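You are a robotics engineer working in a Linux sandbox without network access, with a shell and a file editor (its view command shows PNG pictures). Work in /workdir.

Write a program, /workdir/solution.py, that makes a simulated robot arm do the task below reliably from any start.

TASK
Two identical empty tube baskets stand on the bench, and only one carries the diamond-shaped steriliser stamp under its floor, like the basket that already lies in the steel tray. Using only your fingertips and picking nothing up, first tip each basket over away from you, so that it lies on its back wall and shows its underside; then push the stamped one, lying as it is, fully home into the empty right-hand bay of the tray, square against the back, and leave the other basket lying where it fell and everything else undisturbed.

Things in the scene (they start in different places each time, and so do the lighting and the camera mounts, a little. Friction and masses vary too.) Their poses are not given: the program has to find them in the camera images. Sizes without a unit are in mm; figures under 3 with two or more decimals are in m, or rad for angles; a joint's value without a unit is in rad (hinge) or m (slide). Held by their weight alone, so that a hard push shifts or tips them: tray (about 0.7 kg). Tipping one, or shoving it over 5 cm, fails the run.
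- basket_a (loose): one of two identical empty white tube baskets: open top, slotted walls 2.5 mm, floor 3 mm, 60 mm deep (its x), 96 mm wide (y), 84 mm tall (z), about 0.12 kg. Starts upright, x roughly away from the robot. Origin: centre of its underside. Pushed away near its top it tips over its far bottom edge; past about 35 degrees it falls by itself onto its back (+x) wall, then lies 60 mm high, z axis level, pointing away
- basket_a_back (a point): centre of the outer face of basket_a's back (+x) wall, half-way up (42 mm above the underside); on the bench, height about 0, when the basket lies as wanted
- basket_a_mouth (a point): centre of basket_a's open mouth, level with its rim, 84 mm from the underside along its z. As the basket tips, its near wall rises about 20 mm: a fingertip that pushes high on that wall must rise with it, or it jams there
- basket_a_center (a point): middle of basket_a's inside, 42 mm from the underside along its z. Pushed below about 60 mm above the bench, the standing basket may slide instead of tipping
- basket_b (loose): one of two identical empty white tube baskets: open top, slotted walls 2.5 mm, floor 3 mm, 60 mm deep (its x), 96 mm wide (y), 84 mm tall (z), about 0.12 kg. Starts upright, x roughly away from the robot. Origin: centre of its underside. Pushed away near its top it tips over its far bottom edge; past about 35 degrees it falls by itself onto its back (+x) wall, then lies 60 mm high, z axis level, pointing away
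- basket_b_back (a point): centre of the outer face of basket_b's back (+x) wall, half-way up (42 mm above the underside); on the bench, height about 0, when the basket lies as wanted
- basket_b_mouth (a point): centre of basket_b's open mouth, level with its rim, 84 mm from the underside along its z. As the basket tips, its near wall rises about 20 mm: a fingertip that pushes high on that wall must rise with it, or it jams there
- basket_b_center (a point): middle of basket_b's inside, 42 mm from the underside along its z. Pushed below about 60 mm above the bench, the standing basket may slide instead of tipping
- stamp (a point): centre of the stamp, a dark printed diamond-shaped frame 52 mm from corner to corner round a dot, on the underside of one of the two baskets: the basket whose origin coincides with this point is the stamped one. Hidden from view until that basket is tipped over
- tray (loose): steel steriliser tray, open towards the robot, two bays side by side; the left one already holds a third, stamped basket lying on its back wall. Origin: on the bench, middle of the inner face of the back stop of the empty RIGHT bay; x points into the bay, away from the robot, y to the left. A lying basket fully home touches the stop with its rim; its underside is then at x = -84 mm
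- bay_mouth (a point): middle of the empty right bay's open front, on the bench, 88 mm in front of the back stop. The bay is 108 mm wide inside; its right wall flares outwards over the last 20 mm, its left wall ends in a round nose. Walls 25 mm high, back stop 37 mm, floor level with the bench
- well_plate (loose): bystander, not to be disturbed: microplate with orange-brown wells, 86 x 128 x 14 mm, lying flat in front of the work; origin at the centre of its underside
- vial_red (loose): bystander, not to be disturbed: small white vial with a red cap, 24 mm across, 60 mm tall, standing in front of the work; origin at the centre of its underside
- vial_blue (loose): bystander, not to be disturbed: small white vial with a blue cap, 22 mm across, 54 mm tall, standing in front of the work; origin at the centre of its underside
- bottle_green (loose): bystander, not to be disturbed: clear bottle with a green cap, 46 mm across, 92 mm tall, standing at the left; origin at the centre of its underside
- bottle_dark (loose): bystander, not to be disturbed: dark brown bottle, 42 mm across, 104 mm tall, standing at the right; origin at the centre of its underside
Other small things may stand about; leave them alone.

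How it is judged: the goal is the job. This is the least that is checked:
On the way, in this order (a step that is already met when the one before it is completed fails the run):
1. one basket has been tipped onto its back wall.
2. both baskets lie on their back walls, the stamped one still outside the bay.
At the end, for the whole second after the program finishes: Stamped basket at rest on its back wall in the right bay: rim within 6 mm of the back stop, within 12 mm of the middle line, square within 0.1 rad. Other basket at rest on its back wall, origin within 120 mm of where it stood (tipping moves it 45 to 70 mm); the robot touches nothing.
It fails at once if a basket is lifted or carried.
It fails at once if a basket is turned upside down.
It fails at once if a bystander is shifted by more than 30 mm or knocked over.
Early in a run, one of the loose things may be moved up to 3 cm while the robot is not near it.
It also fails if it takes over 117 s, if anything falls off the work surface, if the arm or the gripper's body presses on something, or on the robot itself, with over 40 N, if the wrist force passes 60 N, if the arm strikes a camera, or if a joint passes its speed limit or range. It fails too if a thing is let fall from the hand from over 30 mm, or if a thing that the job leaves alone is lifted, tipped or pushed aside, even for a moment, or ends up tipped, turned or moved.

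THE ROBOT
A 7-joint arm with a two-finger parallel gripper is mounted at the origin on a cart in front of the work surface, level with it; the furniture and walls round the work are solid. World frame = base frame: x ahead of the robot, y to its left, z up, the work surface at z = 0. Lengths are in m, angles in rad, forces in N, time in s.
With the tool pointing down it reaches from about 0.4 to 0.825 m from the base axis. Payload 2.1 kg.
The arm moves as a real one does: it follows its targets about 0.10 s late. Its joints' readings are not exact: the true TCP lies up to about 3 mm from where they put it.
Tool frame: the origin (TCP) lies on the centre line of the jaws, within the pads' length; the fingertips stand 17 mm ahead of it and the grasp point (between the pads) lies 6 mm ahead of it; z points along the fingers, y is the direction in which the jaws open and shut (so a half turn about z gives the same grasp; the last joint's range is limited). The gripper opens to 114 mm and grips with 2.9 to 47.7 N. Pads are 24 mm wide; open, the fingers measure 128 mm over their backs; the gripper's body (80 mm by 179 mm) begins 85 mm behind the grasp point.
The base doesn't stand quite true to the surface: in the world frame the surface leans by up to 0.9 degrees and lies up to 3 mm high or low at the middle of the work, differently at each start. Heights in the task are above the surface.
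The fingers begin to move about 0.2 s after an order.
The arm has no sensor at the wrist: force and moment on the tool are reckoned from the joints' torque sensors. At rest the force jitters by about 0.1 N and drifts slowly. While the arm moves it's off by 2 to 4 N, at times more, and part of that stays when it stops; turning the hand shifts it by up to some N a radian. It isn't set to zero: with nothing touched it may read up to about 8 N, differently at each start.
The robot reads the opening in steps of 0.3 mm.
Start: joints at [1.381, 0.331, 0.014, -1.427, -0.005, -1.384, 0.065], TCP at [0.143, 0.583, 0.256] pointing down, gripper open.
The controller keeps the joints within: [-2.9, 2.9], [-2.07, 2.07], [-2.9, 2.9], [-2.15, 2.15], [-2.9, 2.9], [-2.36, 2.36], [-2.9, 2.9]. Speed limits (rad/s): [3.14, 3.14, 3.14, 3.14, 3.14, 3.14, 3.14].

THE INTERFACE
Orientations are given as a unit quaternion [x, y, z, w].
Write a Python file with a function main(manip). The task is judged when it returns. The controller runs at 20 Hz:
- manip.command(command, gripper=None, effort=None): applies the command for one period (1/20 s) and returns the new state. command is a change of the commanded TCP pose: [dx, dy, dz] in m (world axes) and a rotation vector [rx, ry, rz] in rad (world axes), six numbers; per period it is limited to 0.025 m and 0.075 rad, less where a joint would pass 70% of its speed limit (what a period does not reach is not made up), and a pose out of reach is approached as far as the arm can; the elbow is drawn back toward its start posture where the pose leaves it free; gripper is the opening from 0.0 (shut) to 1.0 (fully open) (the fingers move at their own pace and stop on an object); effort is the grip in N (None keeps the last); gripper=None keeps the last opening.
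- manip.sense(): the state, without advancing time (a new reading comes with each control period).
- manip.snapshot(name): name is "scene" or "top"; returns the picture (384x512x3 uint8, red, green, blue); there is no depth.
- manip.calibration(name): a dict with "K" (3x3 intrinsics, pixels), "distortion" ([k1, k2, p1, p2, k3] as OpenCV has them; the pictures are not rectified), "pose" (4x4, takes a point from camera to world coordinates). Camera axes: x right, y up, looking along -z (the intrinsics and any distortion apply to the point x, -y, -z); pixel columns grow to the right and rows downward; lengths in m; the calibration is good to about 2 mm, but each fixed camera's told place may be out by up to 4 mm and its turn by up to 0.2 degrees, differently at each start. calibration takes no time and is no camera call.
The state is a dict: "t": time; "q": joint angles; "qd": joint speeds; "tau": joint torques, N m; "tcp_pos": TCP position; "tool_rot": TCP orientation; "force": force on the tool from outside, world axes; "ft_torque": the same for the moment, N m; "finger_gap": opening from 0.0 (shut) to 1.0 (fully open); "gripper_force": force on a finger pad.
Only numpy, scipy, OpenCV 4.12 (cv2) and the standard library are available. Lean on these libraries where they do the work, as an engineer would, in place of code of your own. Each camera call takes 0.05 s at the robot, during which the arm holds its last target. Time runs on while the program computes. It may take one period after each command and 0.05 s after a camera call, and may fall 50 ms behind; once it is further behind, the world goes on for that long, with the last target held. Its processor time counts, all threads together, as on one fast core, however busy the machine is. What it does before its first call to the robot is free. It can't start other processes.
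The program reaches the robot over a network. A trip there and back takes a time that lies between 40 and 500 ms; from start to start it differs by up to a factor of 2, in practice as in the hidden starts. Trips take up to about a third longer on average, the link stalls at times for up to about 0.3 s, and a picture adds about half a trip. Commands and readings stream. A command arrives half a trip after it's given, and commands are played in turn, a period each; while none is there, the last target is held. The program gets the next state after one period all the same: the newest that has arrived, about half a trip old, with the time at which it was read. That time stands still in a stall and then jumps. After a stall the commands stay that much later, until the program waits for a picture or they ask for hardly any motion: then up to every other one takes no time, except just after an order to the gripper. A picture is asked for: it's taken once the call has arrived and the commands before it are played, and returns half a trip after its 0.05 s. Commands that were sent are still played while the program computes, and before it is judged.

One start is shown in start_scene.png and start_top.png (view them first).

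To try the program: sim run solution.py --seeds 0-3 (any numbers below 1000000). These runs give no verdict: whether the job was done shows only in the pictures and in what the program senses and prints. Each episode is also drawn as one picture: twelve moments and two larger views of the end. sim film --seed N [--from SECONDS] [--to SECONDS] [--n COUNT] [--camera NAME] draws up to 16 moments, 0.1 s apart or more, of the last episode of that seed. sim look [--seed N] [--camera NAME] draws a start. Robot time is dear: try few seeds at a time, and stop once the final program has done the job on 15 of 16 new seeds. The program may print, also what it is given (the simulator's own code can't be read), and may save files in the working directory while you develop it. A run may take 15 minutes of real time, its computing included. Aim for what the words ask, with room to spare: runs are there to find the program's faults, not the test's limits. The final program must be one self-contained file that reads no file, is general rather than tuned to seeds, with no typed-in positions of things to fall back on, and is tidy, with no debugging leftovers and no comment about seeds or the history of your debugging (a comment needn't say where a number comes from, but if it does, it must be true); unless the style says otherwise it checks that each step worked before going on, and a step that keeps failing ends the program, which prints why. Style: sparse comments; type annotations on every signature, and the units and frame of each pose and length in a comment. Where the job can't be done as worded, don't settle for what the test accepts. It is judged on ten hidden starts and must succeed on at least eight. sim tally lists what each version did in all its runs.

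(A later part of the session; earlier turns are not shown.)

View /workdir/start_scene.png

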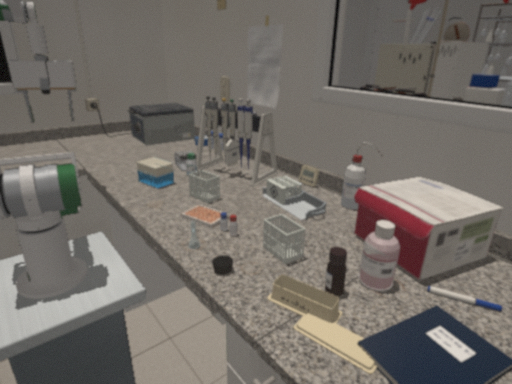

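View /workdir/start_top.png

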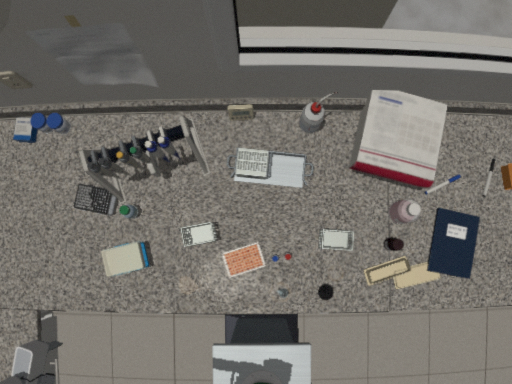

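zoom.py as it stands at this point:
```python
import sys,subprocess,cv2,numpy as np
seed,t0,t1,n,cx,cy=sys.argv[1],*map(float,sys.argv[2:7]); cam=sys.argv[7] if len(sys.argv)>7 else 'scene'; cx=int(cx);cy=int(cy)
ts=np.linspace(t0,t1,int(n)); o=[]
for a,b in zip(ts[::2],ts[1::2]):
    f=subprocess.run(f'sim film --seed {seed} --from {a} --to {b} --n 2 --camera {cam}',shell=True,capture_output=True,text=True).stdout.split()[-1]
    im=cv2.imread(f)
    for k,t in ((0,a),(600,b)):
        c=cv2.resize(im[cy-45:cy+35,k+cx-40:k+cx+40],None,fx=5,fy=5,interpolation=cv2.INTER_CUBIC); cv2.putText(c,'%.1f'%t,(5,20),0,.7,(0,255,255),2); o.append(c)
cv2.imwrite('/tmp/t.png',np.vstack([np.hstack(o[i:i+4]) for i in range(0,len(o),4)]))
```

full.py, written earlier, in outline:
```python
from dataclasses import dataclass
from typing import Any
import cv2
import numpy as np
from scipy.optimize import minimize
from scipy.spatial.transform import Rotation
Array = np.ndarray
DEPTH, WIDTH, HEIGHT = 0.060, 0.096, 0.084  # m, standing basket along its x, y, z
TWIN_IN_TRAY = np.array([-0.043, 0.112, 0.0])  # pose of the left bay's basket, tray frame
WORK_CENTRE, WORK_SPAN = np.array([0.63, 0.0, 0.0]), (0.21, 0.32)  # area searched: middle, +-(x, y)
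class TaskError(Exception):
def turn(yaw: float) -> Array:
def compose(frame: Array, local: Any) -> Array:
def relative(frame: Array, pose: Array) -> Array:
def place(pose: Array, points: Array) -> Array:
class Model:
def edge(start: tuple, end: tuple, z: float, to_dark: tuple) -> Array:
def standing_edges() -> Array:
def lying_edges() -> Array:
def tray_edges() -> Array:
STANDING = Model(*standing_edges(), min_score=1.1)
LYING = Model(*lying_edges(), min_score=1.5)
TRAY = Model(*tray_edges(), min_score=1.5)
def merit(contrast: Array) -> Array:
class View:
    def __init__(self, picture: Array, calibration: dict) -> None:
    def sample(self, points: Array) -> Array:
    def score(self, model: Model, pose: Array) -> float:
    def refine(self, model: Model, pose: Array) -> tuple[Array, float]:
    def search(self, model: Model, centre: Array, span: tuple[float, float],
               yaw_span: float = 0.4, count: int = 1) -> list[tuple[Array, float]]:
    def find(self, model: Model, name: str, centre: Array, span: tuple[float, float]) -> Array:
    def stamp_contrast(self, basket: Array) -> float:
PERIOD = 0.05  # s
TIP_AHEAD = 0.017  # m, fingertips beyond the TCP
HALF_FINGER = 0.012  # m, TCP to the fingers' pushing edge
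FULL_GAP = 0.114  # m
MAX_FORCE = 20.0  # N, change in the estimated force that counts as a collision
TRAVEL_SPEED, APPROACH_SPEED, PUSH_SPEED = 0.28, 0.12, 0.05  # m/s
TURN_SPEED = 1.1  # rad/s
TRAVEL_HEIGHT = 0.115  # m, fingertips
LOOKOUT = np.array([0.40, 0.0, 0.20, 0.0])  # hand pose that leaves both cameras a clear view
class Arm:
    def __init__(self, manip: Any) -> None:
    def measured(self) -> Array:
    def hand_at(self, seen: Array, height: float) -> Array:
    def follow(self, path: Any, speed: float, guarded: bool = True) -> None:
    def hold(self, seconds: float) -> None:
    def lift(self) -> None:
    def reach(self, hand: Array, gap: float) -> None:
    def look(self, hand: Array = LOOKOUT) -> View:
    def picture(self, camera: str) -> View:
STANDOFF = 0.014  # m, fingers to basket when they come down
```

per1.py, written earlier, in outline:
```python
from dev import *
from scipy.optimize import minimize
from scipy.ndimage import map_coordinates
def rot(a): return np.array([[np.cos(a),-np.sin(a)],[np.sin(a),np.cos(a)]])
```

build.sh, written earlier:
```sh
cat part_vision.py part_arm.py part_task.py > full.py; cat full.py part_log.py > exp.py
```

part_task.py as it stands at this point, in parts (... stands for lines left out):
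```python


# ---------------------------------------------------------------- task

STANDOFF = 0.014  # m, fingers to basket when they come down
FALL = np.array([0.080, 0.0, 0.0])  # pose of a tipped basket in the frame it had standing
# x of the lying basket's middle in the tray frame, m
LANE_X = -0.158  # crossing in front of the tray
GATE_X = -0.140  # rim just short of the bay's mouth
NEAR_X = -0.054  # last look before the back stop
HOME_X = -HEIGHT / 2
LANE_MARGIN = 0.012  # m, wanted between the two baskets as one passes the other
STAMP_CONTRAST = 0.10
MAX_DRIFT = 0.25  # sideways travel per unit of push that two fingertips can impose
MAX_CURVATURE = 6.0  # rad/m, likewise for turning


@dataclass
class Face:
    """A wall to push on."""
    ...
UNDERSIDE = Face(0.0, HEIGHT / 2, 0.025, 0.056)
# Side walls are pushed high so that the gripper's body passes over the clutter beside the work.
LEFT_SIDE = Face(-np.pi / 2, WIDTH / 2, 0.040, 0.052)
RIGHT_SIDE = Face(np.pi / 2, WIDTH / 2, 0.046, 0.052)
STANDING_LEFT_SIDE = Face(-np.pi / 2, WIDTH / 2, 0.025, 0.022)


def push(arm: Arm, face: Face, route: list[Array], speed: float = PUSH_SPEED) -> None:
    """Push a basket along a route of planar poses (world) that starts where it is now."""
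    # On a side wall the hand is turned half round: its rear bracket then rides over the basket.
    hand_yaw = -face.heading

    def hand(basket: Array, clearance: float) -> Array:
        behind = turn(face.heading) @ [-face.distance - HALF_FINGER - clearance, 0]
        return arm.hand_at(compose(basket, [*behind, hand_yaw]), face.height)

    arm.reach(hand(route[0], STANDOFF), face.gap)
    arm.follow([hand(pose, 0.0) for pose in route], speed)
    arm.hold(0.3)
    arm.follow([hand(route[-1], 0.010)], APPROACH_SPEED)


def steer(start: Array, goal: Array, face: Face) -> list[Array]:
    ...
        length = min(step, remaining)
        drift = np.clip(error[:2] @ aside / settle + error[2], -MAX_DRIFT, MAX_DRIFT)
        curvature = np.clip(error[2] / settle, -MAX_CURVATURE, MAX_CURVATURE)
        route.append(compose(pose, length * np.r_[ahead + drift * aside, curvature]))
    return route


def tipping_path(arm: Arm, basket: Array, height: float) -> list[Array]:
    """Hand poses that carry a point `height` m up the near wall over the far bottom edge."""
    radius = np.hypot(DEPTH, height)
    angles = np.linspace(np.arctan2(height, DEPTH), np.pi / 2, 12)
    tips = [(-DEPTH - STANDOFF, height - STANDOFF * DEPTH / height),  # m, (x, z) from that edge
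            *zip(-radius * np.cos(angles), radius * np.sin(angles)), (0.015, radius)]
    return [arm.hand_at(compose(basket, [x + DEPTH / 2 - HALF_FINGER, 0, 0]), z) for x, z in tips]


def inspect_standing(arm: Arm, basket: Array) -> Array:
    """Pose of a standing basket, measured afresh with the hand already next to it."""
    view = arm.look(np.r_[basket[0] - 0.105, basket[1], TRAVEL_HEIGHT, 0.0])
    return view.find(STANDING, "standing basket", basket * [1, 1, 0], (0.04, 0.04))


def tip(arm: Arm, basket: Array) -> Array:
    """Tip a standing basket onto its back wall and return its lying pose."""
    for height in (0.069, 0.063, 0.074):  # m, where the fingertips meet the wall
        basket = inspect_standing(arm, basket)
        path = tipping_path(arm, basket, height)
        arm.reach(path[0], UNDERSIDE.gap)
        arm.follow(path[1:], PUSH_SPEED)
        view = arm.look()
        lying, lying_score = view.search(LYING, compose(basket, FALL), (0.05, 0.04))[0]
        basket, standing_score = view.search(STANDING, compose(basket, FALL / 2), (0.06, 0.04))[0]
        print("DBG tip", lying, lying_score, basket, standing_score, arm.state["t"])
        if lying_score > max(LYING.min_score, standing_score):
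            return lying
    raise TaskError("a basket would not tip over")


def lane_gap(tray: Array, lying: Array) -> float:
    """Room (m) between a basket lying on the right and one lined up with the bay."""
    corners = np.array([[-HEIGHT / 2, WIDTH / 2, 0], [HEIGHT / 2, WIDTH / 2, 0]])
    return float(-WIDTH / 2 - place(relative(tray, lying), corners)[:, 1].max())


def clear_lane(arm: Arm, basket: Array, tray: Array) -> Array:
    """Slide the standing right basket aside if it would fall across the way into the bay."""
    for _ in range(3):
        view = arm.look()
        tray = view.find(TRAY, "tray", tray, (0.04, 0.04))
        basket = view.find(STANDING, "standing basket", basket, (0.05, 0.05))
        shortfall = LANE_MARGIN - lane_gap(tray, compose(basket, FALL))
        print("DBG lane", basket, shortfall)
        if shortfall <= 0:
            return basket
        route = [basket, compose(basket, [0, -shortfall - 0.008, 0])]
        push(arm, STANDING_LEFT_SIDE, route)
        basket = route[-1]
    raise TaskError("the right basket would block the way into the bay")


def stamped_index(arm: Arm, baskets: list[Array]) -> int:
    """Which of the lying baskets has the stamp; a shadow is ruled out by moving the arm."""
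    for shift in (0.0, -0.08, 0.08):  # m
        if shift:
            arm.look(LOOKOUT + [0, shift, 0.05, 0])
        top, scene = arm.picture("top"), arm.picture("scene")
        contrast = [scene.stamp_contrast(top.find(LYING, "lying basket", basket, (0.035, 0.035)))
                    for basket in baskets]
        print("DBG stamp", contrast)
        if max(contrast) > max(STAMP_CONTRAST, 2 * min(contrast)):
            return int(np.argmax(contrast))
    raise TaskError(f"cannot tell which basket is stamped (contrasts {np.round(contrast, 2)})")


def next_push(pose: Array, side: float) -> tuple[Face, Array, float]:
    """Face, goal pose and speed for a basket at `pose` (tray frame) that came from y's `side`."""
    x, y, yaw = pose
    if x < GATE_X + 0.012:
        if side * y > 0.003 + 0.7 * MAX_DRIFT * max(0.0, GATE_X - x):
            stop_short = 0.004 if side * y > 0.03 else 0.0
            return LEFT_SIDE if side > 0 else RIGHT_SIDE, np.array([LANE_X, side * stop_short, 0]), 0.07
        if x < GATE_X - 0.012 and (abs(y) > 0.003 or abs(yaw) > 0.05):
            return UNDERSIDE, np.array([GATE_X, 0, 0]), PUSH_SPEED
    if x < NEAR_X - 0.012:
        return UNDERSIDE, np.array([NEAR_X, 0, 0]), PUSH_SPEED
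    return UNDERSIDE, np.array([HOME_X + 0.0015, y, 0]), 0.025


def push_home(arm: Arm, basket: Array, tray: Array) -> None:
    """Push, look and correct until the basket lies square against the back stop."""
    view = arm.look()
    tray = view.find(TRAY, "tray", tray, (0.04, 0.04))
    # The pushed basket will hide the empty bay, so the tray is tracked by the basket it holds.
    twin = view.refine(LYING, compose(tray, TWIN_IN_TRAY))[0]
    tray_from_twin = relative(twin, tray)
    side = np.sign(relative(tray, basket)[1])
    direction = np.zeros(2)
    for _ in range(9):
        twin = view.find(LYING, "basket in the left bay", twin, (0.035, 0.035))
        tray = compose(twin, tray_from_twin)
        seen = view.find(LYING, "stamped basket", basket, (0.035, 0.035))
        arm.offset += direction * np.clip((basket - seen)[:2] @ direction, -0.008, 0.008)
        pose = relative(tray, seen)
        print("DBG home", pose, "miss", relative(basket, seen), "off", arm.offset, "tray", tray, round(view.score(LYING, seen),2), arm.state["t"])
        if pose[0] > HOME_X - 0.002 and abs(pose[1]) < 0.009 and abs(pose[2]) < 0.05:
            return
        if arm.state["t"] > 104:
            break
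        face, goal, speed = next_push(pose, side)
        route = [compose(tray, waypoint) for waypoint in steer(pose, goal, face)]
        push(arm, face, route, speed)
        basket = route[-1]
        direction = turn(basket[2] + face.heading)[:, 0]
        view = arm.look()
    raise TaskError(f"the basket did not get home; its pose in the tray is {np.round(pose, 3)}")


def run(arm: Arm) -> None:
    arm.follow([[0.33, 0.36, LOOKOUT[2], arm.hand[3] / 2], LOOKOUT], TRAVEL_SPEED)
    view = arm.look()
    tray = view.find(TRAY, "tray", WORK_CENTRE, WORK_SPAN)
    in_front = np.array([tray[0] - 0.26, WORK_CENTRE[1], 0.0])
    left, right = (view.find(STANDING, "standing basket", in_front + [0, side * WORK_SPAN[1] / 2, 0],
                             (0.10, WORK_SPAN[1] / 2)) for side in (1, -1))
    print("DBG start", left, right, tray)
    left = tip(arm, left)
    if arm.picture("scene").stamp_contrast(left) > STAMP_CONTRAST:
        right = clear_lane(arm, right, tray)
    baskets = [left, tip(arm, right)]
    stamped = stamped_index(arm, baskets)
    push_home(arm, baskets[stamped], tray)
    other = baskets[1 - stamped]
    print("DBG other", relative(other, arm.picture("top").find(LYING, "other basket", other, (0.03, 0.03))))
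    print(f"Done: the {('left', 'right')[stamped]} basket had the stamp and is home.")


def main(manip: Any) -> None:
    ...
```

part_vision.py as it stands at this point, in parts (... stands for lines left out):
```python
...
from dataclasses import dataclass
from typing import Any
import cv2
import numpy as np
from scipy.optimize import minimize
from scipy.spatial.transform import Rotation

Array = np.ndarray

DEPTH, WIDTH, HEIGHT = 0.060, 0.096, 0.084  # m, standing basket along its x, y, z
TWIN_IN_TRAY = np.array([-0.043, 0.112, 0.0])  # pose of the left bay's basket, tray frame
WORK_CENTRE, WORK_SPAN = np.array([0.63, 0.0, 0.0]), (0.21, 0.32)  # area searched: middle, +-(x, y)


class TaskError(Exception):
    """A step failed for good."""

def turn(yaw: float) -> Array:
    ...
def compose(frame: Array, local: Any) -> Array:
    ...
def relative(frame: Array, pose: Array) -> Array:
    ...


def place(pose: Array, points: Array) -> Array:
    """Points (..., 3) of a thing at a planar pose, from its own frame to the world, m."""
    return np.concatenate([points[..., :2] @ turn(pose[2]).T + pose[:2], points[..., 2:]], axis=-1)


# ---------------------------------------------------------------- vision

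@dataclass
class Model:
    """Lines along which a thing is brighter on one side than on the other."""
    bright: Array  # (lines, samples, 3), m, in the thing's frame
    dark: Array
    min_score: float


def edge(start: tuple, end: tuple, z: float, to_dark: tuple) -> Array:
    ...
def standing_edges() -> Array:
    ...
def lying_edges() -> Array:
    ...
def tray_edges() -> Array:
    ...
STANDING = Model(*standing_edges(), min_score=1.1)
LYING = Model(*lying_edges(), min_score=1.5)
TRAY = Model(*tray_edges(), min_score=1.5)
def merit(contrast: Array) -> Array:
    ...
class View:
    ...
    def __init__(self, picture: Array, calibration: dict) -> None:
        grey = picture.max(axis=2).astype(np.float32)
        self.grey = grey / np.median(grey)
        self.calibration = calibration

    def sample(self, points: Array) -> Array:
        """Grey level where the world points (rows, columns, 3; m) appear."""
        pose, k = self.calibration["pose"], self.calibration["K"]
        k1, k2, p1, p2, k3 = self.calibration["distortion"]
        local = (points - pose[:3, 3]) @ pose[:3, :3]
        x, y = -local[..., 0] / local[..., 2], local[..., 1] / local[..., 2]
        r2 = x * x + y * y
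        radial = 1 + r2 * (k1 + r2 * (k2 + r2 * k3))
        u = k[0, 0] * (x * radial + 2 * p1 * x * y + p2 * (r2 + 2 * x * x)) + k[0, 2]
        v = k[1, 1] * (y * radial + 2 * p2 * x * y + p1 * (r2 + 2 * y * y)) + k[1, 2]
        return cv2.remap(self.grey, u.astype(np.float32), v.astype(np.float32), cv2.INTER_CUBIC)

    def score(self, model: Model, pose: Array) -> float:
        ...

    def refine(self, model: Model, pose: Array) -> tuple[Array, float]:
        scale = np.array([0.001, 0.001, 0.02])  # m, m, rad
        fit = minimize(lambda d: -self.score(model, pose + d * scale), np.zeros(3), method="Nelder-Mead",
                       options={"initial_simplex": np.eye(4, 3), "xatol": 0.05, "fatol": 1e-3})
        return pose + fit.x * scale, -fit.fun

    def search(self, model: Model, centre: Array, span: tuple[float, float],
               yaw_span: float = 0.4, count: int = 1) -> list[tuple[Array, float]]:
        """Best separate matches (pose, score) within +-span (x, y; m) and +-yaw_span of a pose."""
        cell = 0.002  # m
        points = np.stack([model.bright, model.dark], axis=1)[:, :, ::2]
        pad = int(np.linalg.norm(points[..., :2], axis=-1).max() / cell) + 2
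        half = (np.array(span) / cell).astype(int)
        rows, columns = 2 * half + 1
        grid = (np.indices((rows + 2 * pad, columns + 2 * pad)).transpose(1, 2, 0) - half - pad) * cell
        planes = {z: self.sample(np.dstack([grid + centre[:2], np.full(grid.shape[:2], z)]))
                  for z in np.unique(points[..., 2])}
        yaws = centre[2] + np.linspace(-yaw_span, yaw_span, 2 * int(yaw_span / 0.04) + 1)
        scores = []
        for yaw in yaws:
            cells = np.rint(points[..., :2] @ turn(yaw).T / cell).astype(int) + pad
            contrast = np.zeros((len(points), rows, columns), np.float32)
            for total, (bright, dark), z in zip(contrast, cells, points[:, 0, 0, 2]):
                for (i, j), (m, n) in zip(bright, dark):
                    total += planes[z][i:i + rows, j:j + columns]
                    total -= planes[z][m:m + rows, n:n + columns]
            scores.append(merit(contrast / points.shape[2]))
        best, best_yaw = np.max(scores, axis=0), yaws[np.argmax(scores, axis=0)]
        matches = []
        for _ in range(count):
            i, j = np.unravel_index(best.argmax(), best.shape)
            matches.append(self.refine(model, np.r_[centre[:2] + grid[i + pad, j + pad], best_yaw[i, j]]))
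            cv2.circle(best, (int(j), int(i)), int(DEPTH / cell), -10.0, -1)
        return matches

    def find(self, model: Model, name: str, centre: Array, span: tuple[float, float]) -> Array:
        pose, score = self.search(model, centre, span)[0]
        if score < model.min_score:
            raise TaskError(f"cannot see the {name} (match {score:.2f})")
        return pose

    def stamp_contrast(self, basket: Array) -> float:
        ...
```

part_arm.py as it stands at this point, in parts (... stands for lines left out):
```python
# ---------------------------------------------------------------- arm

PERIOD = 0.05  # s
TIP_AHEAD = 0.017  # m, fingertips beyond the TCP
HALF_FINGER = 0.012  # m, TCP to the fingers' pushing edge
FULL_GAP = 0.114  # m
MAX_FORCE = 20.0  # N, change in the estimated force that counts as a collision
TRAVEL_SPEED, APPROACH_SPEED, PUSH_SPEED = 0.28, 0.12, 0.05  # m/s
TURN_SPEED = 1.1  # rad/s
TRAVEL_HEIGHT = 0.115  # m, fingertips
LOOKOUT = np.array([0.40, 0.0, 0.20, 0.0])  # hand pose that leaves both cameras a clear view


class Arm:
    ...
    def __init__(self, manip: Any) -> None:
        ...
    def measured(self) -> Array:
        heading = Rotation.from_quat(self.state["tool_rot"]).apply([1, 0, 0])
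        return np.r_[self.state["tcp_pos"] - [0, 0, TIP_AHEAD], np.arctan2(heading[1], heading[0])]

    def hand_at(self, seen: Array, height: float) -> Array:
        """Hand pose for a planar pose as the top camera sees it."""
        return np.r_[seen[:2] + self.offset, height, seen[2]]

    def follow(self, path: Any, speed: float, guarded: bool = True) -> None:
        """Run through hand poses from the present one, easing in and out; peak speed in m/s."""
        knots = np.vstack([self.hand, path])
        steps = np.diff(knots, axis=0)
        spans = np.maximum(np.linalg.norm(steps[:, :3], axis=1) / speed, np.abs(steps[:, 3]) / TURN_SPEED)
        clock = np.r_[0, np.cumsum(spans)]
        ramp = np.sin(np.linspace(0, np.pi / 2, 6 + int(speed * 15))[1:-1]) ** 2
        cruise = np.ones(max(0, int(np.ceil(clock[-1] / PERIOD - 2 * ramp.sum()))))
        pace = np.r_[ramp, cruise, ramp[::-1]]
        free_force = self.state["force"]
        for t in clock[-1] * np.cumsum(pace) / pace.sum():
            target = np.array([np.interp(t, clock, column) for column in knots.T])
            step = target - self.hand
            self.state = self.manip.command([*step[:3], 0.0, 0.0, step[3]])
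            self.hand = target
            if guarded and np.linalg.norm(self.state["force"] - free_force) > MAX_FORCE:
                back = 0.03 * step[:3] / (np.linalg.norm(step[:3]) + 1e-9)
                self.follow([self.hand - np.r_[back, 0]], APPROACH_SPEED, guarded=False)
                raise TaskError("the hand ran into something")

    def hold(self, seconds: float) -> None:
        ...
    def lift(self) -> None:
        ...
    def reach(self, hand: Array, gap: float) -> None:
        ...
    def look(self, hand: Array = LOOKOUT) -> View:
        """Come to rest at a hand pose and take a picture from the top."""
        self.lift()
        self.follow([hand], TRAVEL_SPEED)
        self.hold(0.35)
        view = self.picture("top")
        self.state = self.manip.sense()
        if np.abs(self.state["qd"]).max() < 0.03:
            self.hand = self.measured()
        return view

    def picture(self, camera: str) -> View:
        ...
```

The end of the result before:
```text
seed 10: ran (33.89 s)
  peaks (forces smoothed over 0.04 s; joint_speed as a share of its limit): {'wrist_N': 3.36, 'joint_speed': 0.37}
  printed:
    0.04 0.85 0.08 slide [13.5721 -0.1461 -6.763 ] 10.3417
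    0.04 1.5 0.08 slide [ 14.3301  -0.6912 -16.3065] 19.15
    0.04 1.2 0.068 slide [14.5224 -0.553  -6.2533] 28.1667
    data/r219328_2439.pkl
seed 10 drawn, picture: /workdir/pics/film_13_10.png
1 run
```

```bash
cd /workdir; python3 zoom.py 10 8.4 10.6 12 342 268
```

View /tmp/t.png

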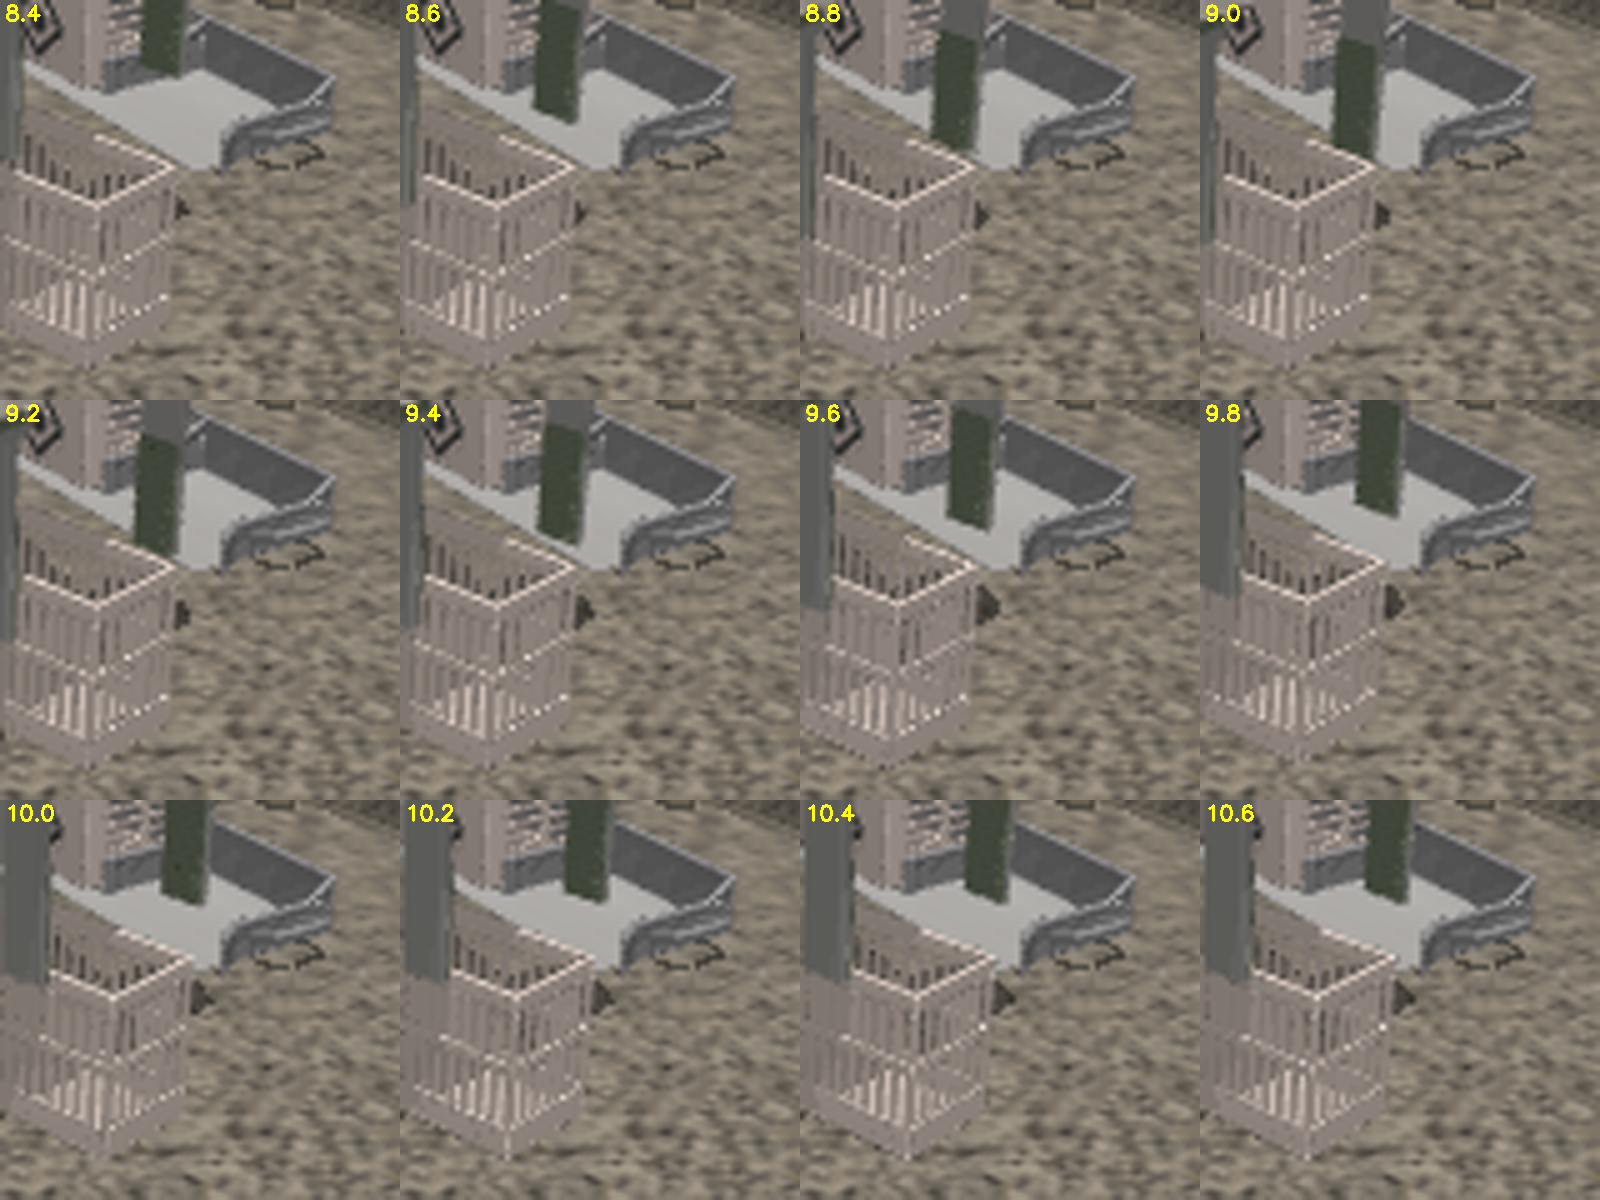

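```bash
cd /workdir; python3 - <<'E'
s=open('part_task.py').read()
s=s.replace("(-DEPTH - STANDOFF, height - STANDOFF * DEPTH / height)","(-DEPTH - RUN_UP, height - RUN_UP * DEPTH / height)")
s=s.replace("FALL = np","""# Pushed slowly, a basket slides on a slippery bench; met at speed, it starts to turn instead.
TIP_SPEED, RUN_UP, TIP_GAP = 0.25, 0.034, 0.036  # m/s, m, m
FALL = np""")
s=s.replace("arm.reach(path[0], UNDERSIDE.gap)\n        arm.follow(path[1:], PUSH_SPEED)","arm.reach(path[0], TIP_GAP)\n        arm.hold(0.2)\n        arm.follow(path[1:], TIP_SPEED)")
s=s.replace("basket[0] - 0.105","basket[0] - 0.10")
s=s.replace('''        basket, standing_score''','''        print("DBG slide", relative(basket, lying))\n        basket, standing_score''')
open('part_task.py','w').write(s)
E
sh build.sh; sim run exp.py --seeds 10,43,44
```

```text
seed 10: ran (48.79 s, 0.85 s of it while the program computed)
  peaks (forces smoothed over 0.04 s; joint_speed as a share of its limit): {'wrist_N': 3.46, 'joint_speed': 0.31}
  printed:
    DBG start [ 0.5067  0.1889 -0.0724] [ 0.5025 -0.1813  0.1619] [ 0.7835 -0.0799 -0.0881]
    DBG slide [ 0.0895 -0.0012 -0.0093]
    DBG tip [ 0.5955  0.1808 -0.0868] 2.758000373840332 [0.5702 0.1792 0.0086] 0.9634703993797302 12.3167
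    DBG slide [ 0.0844 -0.0004 -0.0182]
    DBG tip [ 0.5858 -0.1682  0.1445] 2.960528612136841 [ 0.573  -0.148   0.1525] 1.4624700546264648 20.05
    DBG stamp [0.004358947277069092, 0.25488144159317017]
    DBG home [-0.1751 -0.1139  0.2296] miss [-0.     -0.0001  0.0002] off [0. 0.] tray [ 0.77   -0.0696 -0.0849] 2.96 22.1167
    DBG home [-0.1565 -0.0011 -0.0063] miss [ 0.0014  0.0032 -0.0078] off [-0.0003 -0.0032] tray [ 0.7698 -0.0694 -0.0865] 2.86 31.2333
    DBG home [-0.0547 -0.0007 -0.0107] miss [-0.0004 -0.001  -0.0084] off [ 0.0002 -0.0032] tray [ 0.77   -0.0696 -0.0841] 2.79 39.5167
    DBG home [-0.0424 -0.0009 -0.0151] miss [ 0.      0.     -0.0109] off [ 0.0001 -0.0032] tray [ 0.772  -0.0695 -0.0815] 2.77 47.0083
    DBG other [ 0.     -0.     -0.0013]
    Done: the right basket had the stamp and is home.
    data/r219758_2556.pkl
seed 43: ran (51.88 s, 1.27 s of it while the program computed)
  peaks (forces smoothed over 0.04 s; joint_speed as a share of its limit): {'wrist_N': 2.14, 'joint_speed': 0.29}
  printed:
    DBG start [0.5065 0.1948 0.1803] [ 0.5013 -0.2097 -0.0976] [ 0.7748 -0.089   0.0901]
    DBG slide [ 0.0877 -0.0009 -0.0037]
    DBG tip [0.5932 0.2091 0.1698] 2.833803653717041 [0.6022 0.1979 0.1799] 1.3278815746307373 13.0
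    DBG slide [ 0.0867  0.0009 -0.0032]
    DBG tip [ 0.5866 -0.2373 -0.097 ] 2.833904981613159 [ 0.5592 -0.249  -0.0848] 1.4408833980560303 21.4833
    DBG stamp [0.014842987060546875, 0.22777539491653442]
    DBG home [-0.2009 -0.1307 -0.1854] miss [-0.      0.0001  0.0021] off [0. 0.] tray [ 0.7748 -0.0889  0.0906] 2.83 23.875
    DBG home [-0.1655 -0.0006 -0.0044] miss [ 0.0004  0.0034 -0.0044] off [ 0.0003 -0.0034] tray [ 0.7748 -0.0889  0.0906] 2.88 33.2833
    DBG home [-0.0543  0.0007  0.0053] miss [-0.0003  0.0007  0.0053] off [ 0.0006 -0.0034] tray [ 0.7748 -0.0889  0.0906] 2.81 42.2
    DBG home [-0.0425  0.0006 -0.0094] miss [-0.0008 -0.0002 -0.005 ] off [ 0.0014 -0.0033] tray [ 0.776  -0.0888  0.0958] 2.74 49.9583
    DBG other [ 0.     -0.      0.0001]
    Done: the right basket had the stamp and is home.
    data/r219788_2557.pkl
seed 44: ran (51.46 s, 0.92 s of it while the program computed)
  peaks (forces smoothed over 0.04 s; joint_speed as a share of its limit): {'wrist_N': 2.82, 'joint_speed': 0.29}
  printed:
    DBG start [ 0.4951  0.2268 -0.0556] [ 0.5161 -0.2011 -0.0882] [ 0.7624 -0.0749  0.1221]
    DBG slide [ 0.0827 -0.0004  0.0025]
    DBG tip [ 0.5779  0.2213 -0.0581] 2.786433219909668 [0.5149 0.2242 0.0827] 1.205795168876648 12.9333
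    DBG slide [ 0.0817 -0.0006 -0.0073]
    DBG tip [ 0.5763 -0.2173 -0.0752] 2.765152931213379 [ 0.5681 -0.1854 -0.0991] 1.3153753280639648 21.1833
    DBG stamp [0.023018956184387207, 0.2001473307609558]
    DBG home [-0.2023 -0.1187 -0.1972] miss [-0.    -0.     0.001] off [0. 0.] tray [ 0.7624 -0.0747  0.1229] 2.77 23.8917
    DBG home [-0.1702 -0.0029  0.003 ] miss [-0.0003  0.0011  0.003 ] off [ 0.0001 -0.0011] tray [ 0.7624 -0.0747  0.1229] 2.65 33.15
    DBG home [-0.0511  0.0004 -0.0013] miss [ 0.0029  0.0004 -0.0011] off [-0.0027 -0.0015] tray [ 0.7624 -0.0747  0.1232] 2.82 41.9083
    DBG home [-0.0424  0.0009 -0.003 ] miss [-0.0006  0.0002  0.0009] off [-0.0022 -0.0014] tray [ 0.7638 -0.0747  0.1267] 2.77 49.5417
    DBG other [ 0.     -0.0001  0.0009]
    Done: the right basket had the stamp and is home.
    data/r219796_2560.pkl
seed 10 drawn, picture: /workdir/pics/film_16_10.png
seed 43 drawn, picture: /workdir/pics/film_16_43.png
seed 44 drawn, picture: /workdir/pics/film_16_44.png
3 run
```

```bash
cd /workdir; cat > an2.py <<'E'
import pickle,glob,sys,numpy as np
np.set_printoptions(precision=1,suppress=True,linewidth=220)
for f in sys.argv[1:]:
    d=pickle.load(open(f,'rb')); st=d['st']
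    t=np.array([s['t'] for c,s in st]); dt=np.diff(t); snaps={i[4]-1 for i in d['im']}
    print(f,'stalls',[round(x,2) for k,x in enumerate(dt) if x>.11 and k not in snaps and k-1 not in snaps],'of',round(t[-1]), 'max|q|',np.abs([s['q'] for c,s in st]).max(0).round(2).tolist())
    C=np.array([c for c,s in st]); P=np.array([s['tcp_pos'] for c,s in st])*1000-[0,0,17]
    ks=[k for k in range(1,len(C)) if C[k,0]>.004 and C[k,2]>.004 and P[k,2]<50 and not(C[k-1,0]>.004 and C[k-1,2]>.004)]
    for k in ks[:2]:
        Q=P[k:k+20]; x=np.linalg.norm(Q[:,:2]-P[k,:2],axis=1)-34-60
        v=np.linalg.norm(np.diff(Q,axis=0),axis=1)/np.maximum(np.diff(t[k:k+20]),.01)
        m=x[1:]>-75
        print('  x',x[1:][m]);print('  z',Q[1:,2][m]);print('  h',np.sqrt(np.maximum(x**2+Q[:,2]**2-3600,0))[1:][m]);print('  v',v[m])
E
python3 an2.py data/r2197*
```

```text
data/r219758_2556.pkl stalls [np.float64(0.17), np.float64(0.16), np.float64(0.16), np.float64(0.18), np.float64(0.15)] of 47 max|q| [1.38, 0.65, 0.53, 1.98, 0.12, 1.38, 1.49]
  x [-67.2 -58.5 -49.  -38.8 -28.1 -19.2  -7.5   1.4   8.8  12.4  14.   14.6  14.6]
  z [64.1 71.1 77.3 82.5 86.5 88.8 90.7 91.  90.9 90.8 90.7 90.8 91. ]
  h [70.9 69.8 69.1 68.7 68.4 68.3 68.4 68.4 68.9 69.2 69.4 69.6 70. ]
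  v [214.9 224.5 225.9 230.8 227.8 220.6 202.3 179.6 147.1  76.4  35.1  16.9  10.5]
  x [-67.5 -60.1 -49.3 -40.9 -32.  -19.6  -7.7   1.8   8.7  12.2  14.7  15.   14.9]
  z [65.1 71.  78.4 82.8 86.5 90.  91.8 92.1 92.1 91.8 91.6 91.7 91.9]
  h [72.1 71.1 70.5 70.2 70.  69.9 69.9 69.9 70.4 70.5 70.8 71.  71.2]
  v [216.9 227.6 223.3 229.6 228.6 221.9 205.8 191.4 139.4  95.   43.   11.    7.6]
data/r219788_2557.pkl stalls [np.float64(0.14), np.float64(0.22), np.float64(0.17), np.float64(0.14)] of 50 max|q| [1.38, 0.66, 0.54, 1.99, 0.14, 1.38, 1.27]
  x [-69.  -61.6 -52.6 -42.6 -32.  -19.6  -9.5  -1.8   5.7  11.   13.1]
  z [62.9 68.8 75.3 80.9 85.3 88.8 90.5 90.9 90.9 90.7 90.6]
  h [71.5 70.3 69.6 69.  68.6 68.4 68.4 68.3 68.5 69.  69.2]
  v [208.3 227.  222.9 229.9 229.3 221.2 203.7 185.1 181.3  81.3  42.5]
  x [-68.3 -61.  -50.4 -42.  -31.4 -20.7 -10.5   0.4   7.9]
  z [64.1 70.  77.6 82.2 86.6 89.8 91.6 92.2 92.2]
  h [71.9 70.9 70.4 70.1 69.9 69.9 70.  70.  70.5]
  v [211.1 226.2 223.8 230.6 229.2 222.6 206.9 187.3 151.1]
data/r219796_2560.pkl stalls [np.float64(0.18), np.float64(0.26), np.float64(0.14)] of 49 max|q| [1.38, 0.63, 0.55, 1.97, 0.13, 1.38, 1.24]
  x [-73.4 -64.8 -56.  -46.1 -35.7 -24.9 -14.1  -3.    4.9   9.6  12.5  14. ]
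  z [59.4 66.5 73.2 79.2 84.1 87.6 89.7 90.7 91.  90.7 90.7 90.7]
  h [72.9 70.9 70.  69.3 68.9 68.5 68.2 68.  68.5 68.8 69.1 69.5]
  v [203.  221.1 222.6 230.4 230.6 227.  219.8 223.8 158.8  94.6  58.1  28.9]
  x [-74.2 -65.8 -57.1 -47.4 -37.1 -26.3 -17.5  -5.7   1.1   8.7  12.   13.6]
  z [59.  65.9 72.8 78.9 84.  87.8 89.9 91.4 91.5 91.4 91.3 91.3]
  h [73.4 71.3 70.4 69.8 69.5 69.3 69.2 69.2 69.1 69.5 69.8 70.2]
  v [196.6 218.5 221.7 229.8 230.5 227.4 219.8 203.7 204.5 113.4  65.5  32.8]
```

```bash
cd /workdir; python3 - <<'E'
s=open('part_vision.py').read()
s=s.replace("[-0.043, 0.112, 0.0]","[-0.0427, 0.112, 0.0]")
s=s.replace('''        self.calibration = calibration

    def sample(self, points: Array) -> Array:
        """Grey level where the world points (rows, columns, 3; m) appear."""''','''        smooth = cv2.blur(picture.astype(np.float32), (7, 7)) + 1
        hue = smooth / smooth.sum(axis=2, keepdims=True)
        self.colourfulness = np.linalg.norm(hue - np.median(hue[::4, ::4], axis=(0, 1)), axis=2)
        self.calibration = calibration

    def sample(self, points: Array, layer: Array | None = None) -> Array:
        """Grey level, or another layer, where the world points (rows, columns, 3; m) appear."""''')
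s=s.replace("        return cv2.remap(self.grey, u.astype(np.float32), v.astype(np.float32), cv2.INTER_CUBIC)","        return cv2.remap(self.grey if layer is None else layer, np.float32(u), np.float32(v), cv2.INTER_CUBIC)")
a=s.index("    def search("); b=s.index("    def find(")
s=s[:a]+'''    def search(self, model: Model, centre: Array, span: tuple[float, float]) -> tuple[Array, float]:
        """Best colourless match (pose, score) within +-span (x, y; m) and +-0.4 rad of a pose."""
        cell = 0.002  # m
        points = np.stack([model.bright, model.dark], axis=1)[:, :, ::2]
        pad = int(np.linalg.norm(points[..., :2], axis=-1).max() / cell) + 2
        half = (np.array(span) / cell).astype(int)
        rows, columns = 2 * half + 1
        indices = np.indices((rows + 2 * pad, columns + 2 * pad)).transpose(1, 2, 0)
        grid = centre[:2] + (indices - half - pad) * cell
        planes = {z: self.sample(np.insert(grid, 2, z, axis=2)) for z in np.unique(points[..., 2])}
        yaws = centre[2] + np.linspace(-0.4, 0.4, 21)
        scores = np.empty((len(yaws), rows, columns))
        for score, yaw in zip(scores, yaws):
            cells = np.rint(points[..., :2] @ turn(yaw).T / cell).astype(int) + pad
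            contrast = np.zeros((len(points), rows, columns), np.float32)
            for total, (bright, dark), z in zip(contrast, cells, points[:, 0, 0, 2]):
                for (i, j), (m, n) in zip(bright, dark):
                    total += planes[z][i:i + rows, j:j + columns]
                    total -= planes[z][m:m + rows, n:n + columns]
            score[:] = merit(contrast / points.shape[2])
        places = grid[pad:-pad, pad:-pad]
        scores[:, self.sample(np.insert(places, 2, 0.0, axis=2), self.colourfulness) > MAX_COLOUR] = -np.inf
        k, i, j = np.unravel_index(scores.argmax(), scores.shape)
        return self.refine(model, np.r_[places[i, j], yaws[k]])

'''+s[b:]
s=s.replace("self.search(model, centre, span)[0]","self.search(model, centre, span)")
s=s.replace('''@dataclass
class Model:''','''MAX_COLOUR = 0.09  # chromaticity distance from the bench; baskets and tray stay well below it
STAMP_CONTRAST = 0.07


@dataclass
class Model:''').replace("# ---------------------------------------------------------------- vision\n\n","# ---------------------------------------------------------------- vision\n\n")
open('part_vision.py','w').write(s)

s=open('part_arm.py').read()
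s=s.replace('''        if np.abs(self.state["qd"]).max() < 0.03:
''','''        if np.abs(self.state["qd"]).max() < 0.03 and np.abs(self.measured() - self.hand).max() < 0.03:
''')
open('part_arm.py','w').write(s)

s=open('part_task.py').read()
s=s.replace("STAMP_CONTRAST = 0.10\n","")
s=s.replace('''# Pushed slowly, a basket slides on a slippery bench; met at speed, it starts to turn instead.
TIP_SPEED, RUN_UP, TIP_GAP = 0.25, 0.034, 0.036  # m/s, m, m
''','''# Pushed slowly, a basket slides on a slippery bench; met at speed, it starts to turn instead.
TIP_STROKES = ((0.069, 0.28), (0.065, 0.35), (0.071, 0.35))  # contact height m, speed m/s
RUN_UP, TIP_GAP = 0.034, 0.036  # m
''').replace("FALL = np.array([0.080","FALL = np.array([0.084")
a=s.index("def tipping_path"); b=s.index("def lane_gap")
s=s[:a]+'''def tipping_path(arm: Arm, basket: Array, height: float) -> list[Array]:
    """Hand poses that carry a point `height` m up the near wall over the far bottom edge."""
    angles = np.linspace(np.arctan2(height, DEPTH), np.pi / 2, 12)
    radii = np.hypot(DEPTH, height) + np.linspace(0, 0.003, 12)  # widening, so as not to drag the wall down
    tips = [(-DEPTH - RUN_UP, height - 0.95 * RUN_UP),  # m, (x, z) from that edge
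            *zip(-radii * np.cos(angles), radii * np.sin(angles)), (0.018, radii[-1])]
    return [arm.hand_at(compose(basket, [x + DEPTH / 2 - HALF_FINGER, 0, 0]), z) for x, z in tips]


def inspect_standing(arm: Arm, basket: Array) -> Array:
    """Pose of a standing basket, measured afresh with the hand already next to it."""
    for _ in range(3):
        view = arm.look(np.r_[basket[0] - 0.10, basket[1], TRAVEL_HEIGHT, 0.0])
        expected, basket = basket, view.find(STANDING, "standing basket", basket * [1, 1, 0], (0.04, 0.04))
        if np.linalg.norm((basket - expected)[:2]) < 0.012:
            return basket
    raise TaskError("a standing basket cannot be located steadily")


def tip(arm: Arm, basket: Array) -> Array:
    """Tip a standing basket onto its back wall and return its lying pose."""
    for height, speed in TIP_STROKES:
        basket = inspect_standing(arm, basket)
        path = tipping_path(arm, basket, height)
        arm.reach(path[0], TIP_GAP)
        arm.follow(path[1:], speed)
        view = arm.look()
        lying, lying_score = view.search(LYING, compose(basket, FALL), (0.05, 0.04))
        upright, upright_score = view.search(STANDING, compose(basket, FALL / 2), (0.06, 0.04))
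        if lying_score > max(LYING.min_score, upright_score):
            print(f"Tipped a basket; its footprint moved by {describe(relative(basket, lying))}.")
            return lying
        print("The basket is still standing.")
        basket = upright
    raise TaskError("a basket would not tip over")


'''+s[b:]
a=s.index("def clear_lane"); b=s.index("def stamped_index")
s=s[:a]+'''def clear_lane(arm: Arm, basket: Array, tray: Array) -> Array:
    """Slide the standing right basket aside if it would fall across the way into the bay."""
    for _ in range(3):
        view = arm.look()
        tray = view.find(TRAY, "tray", tray, (0.04, 0.04))
        basket = view.find(STANDING, "standing basket", basket, (0.04, 0.04))
        shortfall = LANE_MARGIN - lane_gap(tray, compose(basket, FALL))
        if shortfall <= 0:
            return basket
        print("Making room: the right basket would fall across the way into the bay.")
        route = [basket, compose(basket, [0, -shortfall - 0.008, 0])]
        push(arm, STANDING_LEFT_SIDE, route)
        basket = route[-1]
    raise TaskError("the right basket would block the way into the bay")


'''+s[b:]
s=s.replace('''        print("DBG stamp", contrast)
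''','').replace('''            return int(np.argmax(contrast))''','''            print(f"Stamp contrast: left {contrast[0]:.2f}, right {contrast[1]:.2f}.")
            return int(np.argmax(contrast))''').replace("2 * min(contrast)","2.5 * min(contrast)")
s=s.replace("HOME_X + 0.0015","HOME_X + 0.0007")
s=s.replace('''        print("DBG home", pose, "miss", relative(basket, seen), "off", arm.offset, "tray", tray, round(view.score(LYING, seen),2), arm.state["t"])
''','''        print(f"Stamped basket in the tray frame: {describe(pose)}.")
''').replace("HOME_X - 0.002","HOME_X - 0.0015").replace('> 104','> LAST_PUSH_TIME').replace("MAX_DRIFT = 0.25","LAST_PUSH_TIME = 100.0  # s\nMAX_DRIFT = 0.25")
s=s.replace('''f"the basket did not get home; its pose in the tray is {np.round(pose, 3)}"''','"the stamped basket did not get home"')
s=s.replace('''    print("DBG start", left, right, tray)
''','').replace('''    print("DBG other", relative(other, arm.picture("top").find(LYING, "other basket", other, (0.03, 0.03))))
    print(f"Done: the {('left', 'right')[stamped]} basket had the stamp and is home.")''','''    moved = relative(other, arm.picture("top").find(LYING, "other basket", other, (0.035, 0.035)))
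    print(f"Done: the stamped basket is home; the other has moved by {describe(moved)} since it fell.")''')
s=s.replace('''def push(arm''','''def describe(pose: Array) -> str:
    return f"x {pose[0] * 1000:.1f} mm, y {pose[1] * 1000:.1f} mm, yaw {pose[2]:.3f} rad"


def push(arm''',1)
open('part_task.py','w').write(s)
E
sh build.sh; cat > t4.py <<'E'
from full import *
import pickle,time
from per1 import patch
np.set_printoptions(precision=3,suppress=True,linewidth=200)
S=pickle.load(open('set.pkl','rb')); R=pickle.load(open('R.pkl','rb')); rows=[]
for s,(im,cal) in S.items():
    t=time.time(); v=View(im,cal); dt=time.time()-t; f=np.array([R[s][2][0]-.26,0,0])
    c=lambda p: v.sample(np.array([[[p[0],p[1],0]]]),v.colourfulness)[0,0]
    e=[np.abs(v.search(STANDING,f+[0,k*.16,0],(.1,.16))[0]-R[s][i])[:2].max() for i,k in enumerate((1,-1))]
    rows.append([c(R[s][0]),c(R[s][1]),c(R[s][2]),c(compose(R[s][2],TWIN_IN_TRAY)),c([.448,.06]),*e,np.abs(v.search(TRAY,WORK_CENTRE,WORK_SPAN)[0]-R[s][2])[:2].max(),dt])
A=np.array(rows);print(A.min(0));print(A.max(0))
rng=np.random.default_rng(0);U=rng.uniform; cl=[]
obs=np.array([[-.097,.181],[-.085,.16],[-.088,.056],[-.097,-.068],[-.085,.064],[-.02,.195],[-.06,.195],[-.06,-.083]])
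for n in range(1500):
    side=rng.choice([1,-1]); b=np.array([U(.485,.527),side*U(.18,.237),U(-.22,.22)]); t=np.array([U(.757,.787),U(-.095,-.026),U(-.125,.125)])
    a=U(0,6.28); d=U(.015,.03)*np.array([np.cos(a),np.sin(a),0]); w=rng.integers(3)
    if w==0:b+=d
    if w==1:t+=d
    p=relative(t,compose(b,[U(.078,.09),0,0])); f,g,_=next_push(p,side)
    if f is UNDERSIDE: print('fwd first',p)
    m=1
    for q in steer(p,g,f)[::4]:
        l=np.abs((obs-q[:2])@turn(q[2]))-[.042,.048]; m=min(m,l.max(1).min())
    cl.append(m)
cl=np.array(cl);print([(x,(cl<x).mean()) for x in (-.01,-.005,0,.003)])
E
OMP_NUM_THREADS=1 python3 t4.py
```

```text
[0.006 0.006 0.013 0.009 0.067 0.    0.    0.    0.022]
[0.044 0.044 0.039 0.039 0.123 0.    0.007 0.002 0.093]
fwd first [-0.103 -0.195 -0.025]
fwd first [-0.128  0.267 -0.17 ]
fwd first [-0.128  0.243 -0.131]
fwd first [-0.123 -0.124  0.053]
fwd first [-0.126  0.253 -0.152]
fwd first [-0.118  0.278 -0.189]
fwd first [-0.123  0.329 -0.106]
fwd first [-0.124  0.295 -0.27 ]
fwd first [-0.116 -0.161 -0.062]
fwd first [-0.117 -0.17   0.179]
fwd first [-0.128  0.277 -0.003]
fwd first [-0.125  0.315  0.017]
fwd first [-0.122  0.29  -0.187]
fwd first [-0.12   0.278 -0.199]
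fwd first [-0.127  0.306  0.064]
fwd first [-0.126  0.291 -0.058]
fwd first [-0.113  0.304  0.107]
fwd first [-0.124 -0.142  0.198]
fwd first [-0.126  0.285 -0.031]
fwd first [-0.125 -0.165 -0.117]
fwd first [-0.121  0.298  0.012]
fwd first [-0.128  0.319 -0.185]
fwd first [-0.111 -0.179  0.252]
fwd first [-0.119  0.296 -0.045]
fwd first [-0.114  0.293 -0.212]
fwd first [-0.123  0.249 -0.179]
fwd first [-0.12   0.331  0.056]
fwd first [-0.125  0.231 -0.224]
fwd first [-0.127  0.308 -0.042]
fwd first [-0.12  -0.177  0.247]
fwd first [-0.119  0.298 -0.156]
[(-0.01, np.float64(0.0026666666666666666)), (-0.005, np.float64(0.004)), (0, np.float64(0.005333333333333333)), (0.003, np.float64(0.008666666666666666))]
```

```bash
cd /workdir; python3 - <<'E'
s=open('part_task.py').read()
a=s.index("    if x < GATE_X + 0.012:"); b=s.index("    if x < NEAR_X - 0.012")
s=s[:a]+'''    if x < GATE_X + 0.012 or abs(y) > 0.02:
        steerable = 0.003 + 0.7 * MAX_DRIFT * max(0.0, GATE_X - x)  # m, by a forward push
        line_up = np.array([LANE_X, 0.004 * np.sign(y) if abs(y) > 0.03 else 0.0, 0])  # long pushes stop short
        if y > steerable:
            return LEFT_SIDE, line_up, CROSS_SPEED
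        if y < -steerable and right_free:
            return RIGHT_SIDE, line_up, CROSS_SPEED
        if x < GATE_X - 0.012 and (abs(y) > 0.003 or abs(yaw) > 0.05):
            return UNDERSIDE, np.array([GATE_X, 0, 0]), PUSH_SPEED
        if abs(y) > 0.016:
            raise TaskError("the stamped basket cannot be lined up with the bay")
'''+s[b:]
s=s.replace('''def next_push(pose: Array, side: float) -> tuple[Face, Array, float]:
    """Face, goal pose and speed for a basket at `pose` (tray frame) that came from y's `side`."""''','''def next_push(pose: Array, right_free: bool) -> tuple[Face, Array, float]:
    """Face, goal pose and speed (m/s) for the basket at `pose`; poses are in the tray frame."""''')
s=s.replace("side = np.sign(relative(tray, basket)[1])","right_free = relative(tray, basket)[1] < 0").replace("next_push(pose, side)","next_push(pose, right_free)")
s=s.replace("y, 0]), 0.025","y, 0]), SEAT_SPEED").replace("speed: float = PUSH_SPEED","speed: float").replace("STANDING_LEFT_SIDE, route)","STANDING_LEFT_SIDE, route, PUSH_SPEED)")
s=s.replace("STANDOFF = 0.014","CROSS_SPEED, PUSH_SPEED, SEAT_SPEED = 0.07, 0.05, 0.025  # m/s\nSTANDOFF = 0.014")
s=s.replace('''    # On a side wall the hand is turned half round: its rear bracket then rides over the basket.''','''    # At a side wall the hand faces away from the basket, so its rear bracket rides over the basket.''')
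open('part_task.py','w').write(s)
s=open('part_arm.py').read()
s=s.replace("TRAVEL_SPEED, APPROACH_SPEED, PUSH_SPEED = 0.28, 0.12, 0.05","TRAVEL_SPEED, APPROACH_SPEED = 0.28, 0.12")
open('part_arm.py','w').write(s)
s=open('part_vision.py').read()
s=s.replace("MAX_COLOUR = 0.09  # chromaticity distance from the bench; baskets and tray stay well below it","MAX_COLOUR = 0.07  # chromaticity distance from the picture's median; rules out the well plate")
open('part_vision.py','w').write(s)
E
sh build.sh; sed -i 's/next_push(p,side)/next_push(p,side<0)/' t4.py; OMP_NUM_THREADS=1 python3 t4.py; cp full.py solution.py; sim run solution.py --seeds 100-103
```

```text
[0.006 0.006 0.013 0.009 0.067 0.    0.    0.    0.022]
[0.044 0.044 0.039 0.039 0.123 0.    0.007 0.002 0.08 ]
[(-0.01, np.float64(0.0013333333333333333)), (-0.005, np.float64(0.0033333333333333335)), (0, np.float64(0.012)), (0.003, np.float64(0.020666666666666667))]
seed 100: ran (60.61 s, 0.78 s of it while the program computed)
  peaks (forces smoothed over 0.04 s; joint_speed as a share of its limit): {'wrist_N': 2.95, 'joint_speed': 0.36}
  printed:
    Tipped a basket; its footprint moved by x 76.6 mm, y -1.7 mm, yaw -0.011 rad.
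    Tipped a basket; its footprint moved by x 76.6 mm, y -0.5 mm, yaw -0.006 rad.
    Stamp contrast: left 0.25, right 0.01.
    Stamped basket in the tray frame: x -188.1 mm, y 251.7 mm, yaw 0.281 rad.
    Stamped basket in the tray frame: x -158.4 mm, y -4.9 mm, yaw -0.006 rad.
    Stamped basket in the tray frame: x -142.2 mm, y -1.9 mm, yaw -0.009 rad.
    Stamped basket in the tray frame: x -53.4 mm, y -1.2 mm, yaw -0.008 rad.
    Stamped basket in the tray frame: x -42.6 mm, y -1.1 mm, yaw -0.004 rad.
    Done: the stamped basket is home; the other has moved by x 0.0 mm, y 0.0 mm, yaw 0.000 rad since it fell.
seed 101: ran (54.88 s, 0.9 s of it while the program computed)
  peaks (forces smoothed over 0.04 s; joint_speed as a share of its limit): {'wrist_N': 2.74, 'joint_speed': 0.37}
  printed:
    Tipped a basket; its footprint moved by x 80.2 mm, y -0.4 mm, yaw 0.006 rad.
    Tipped a basket; its footprint moved by x 80.8 mm, y 0.7 mm, yaw -0.007 rad.
    Stamp contrast: left 0.20, right 0.02.
    Stamped basket in the tray frame: x -213.1 mm, y 256.1 mm, yaw -0.096 rad.
    Stamped basket in the tray frame: x -157.7 mm, y 0.3 mm, yaw -0.016 rad.
    Stamped basket in the tray frame: x -54.4 mm, y 0.2 mm, yaw -0.010 rad.
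    Stamped basket in the tray frame: x -42.3 mm, y -0.5 mm, yaw -0.013 rad.
    Done: the stamped basket is home; the other has moved by x -0.0 mm, y 0.2 mm, yaw 0.001 rad since it fell.
seed 102: ran (54.03 s, 0.71 s of it while the program computed)
  peaks (forces smoothed over 0.04 s; joint_speed as a share of its limit): {'wrist_N': 2.37, 'joint_speed': 0.31}
  printed:
    Tipped a basket; its footprint moved by x 81.3 mm, y -0.5 mm, yaw -0.004 rad.
    Tipped a basket; its footprint moved by x 78.6 mm, y -1.2 mm, yaw -0.017 rad.
    Stamp contrast: left 0.01, right 0.29.
    Stamped basket in the tray frame: x -170.4 mm, y -178.3 mm, yaw 0.068 rad.
    Stamped basket in the tray frame: x -155.9 mm, y -1.1 mm, yaw -0.012 rad.
    Stamped basket in the tray frame: x -50.8 mm, y -0.6 mm, yaw -0.009 rad.
    Stamped basket in the tray frame: x -43.0 mm, y -1.3 mm, yaw -0.006 rad.
    Done: the stamped basket is home; the other has moved by x -0.0 mm, y -0.1 mm, yaw 0.003 rad since it fell.
seed 103: ran (62.37 s, 0.84 s of it while the program computed)
  peaks (forces smoothed over 0.04 s; joint_speed as a share of its limit): {'wrist_N': 1.92, 'joint_speed': 0.38}
  printed:
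    Tipped a basket; its footprint moved by x 81.4 mm, y -0.5 mm, yaw 0.001 rad.
    Tipped a basket; its footprint moved by x 80.4 mm, y -1.5 mm, yaw -0.018 rad.
    Stamp contrast: left 0.27, right 0.02.
    Stamped basket in the tray frame: x -155.7 mm, y 261.7 mm, yaw -0.032 rad.
    Stamped basket in the tray frame: x -156.6 mm, y 8.7 mm, yaw -0.014 rad.
    Stamped basket in the tray frame: x -158.3 mm, y -0.4 mm, yaw -0.020 rad.
    Stamped basket in the tray frame: x -54.5 mm, y 0.2 mm, yaw -0.003 rad.
    Stamped basket in the tray frame: x -42.6 mm, y -0.6 mm, yaw -0.003 rad.
    Done: the stamped basket is home; the other has moved by x 0.0 mm, y -0.0 mm, yaw -0.000 rad since it fell.
seed 100 drawn, picture: /workdir/pics/film_20_100.png
seed 101 drawn, picture: /workdir/pics/film_20_101.png
seed 102 drawn, picture: /workdir/pics/film_20_102.png
seed 103 drawn, picture: /workdir/pics/film_20_103.png
4 run
```

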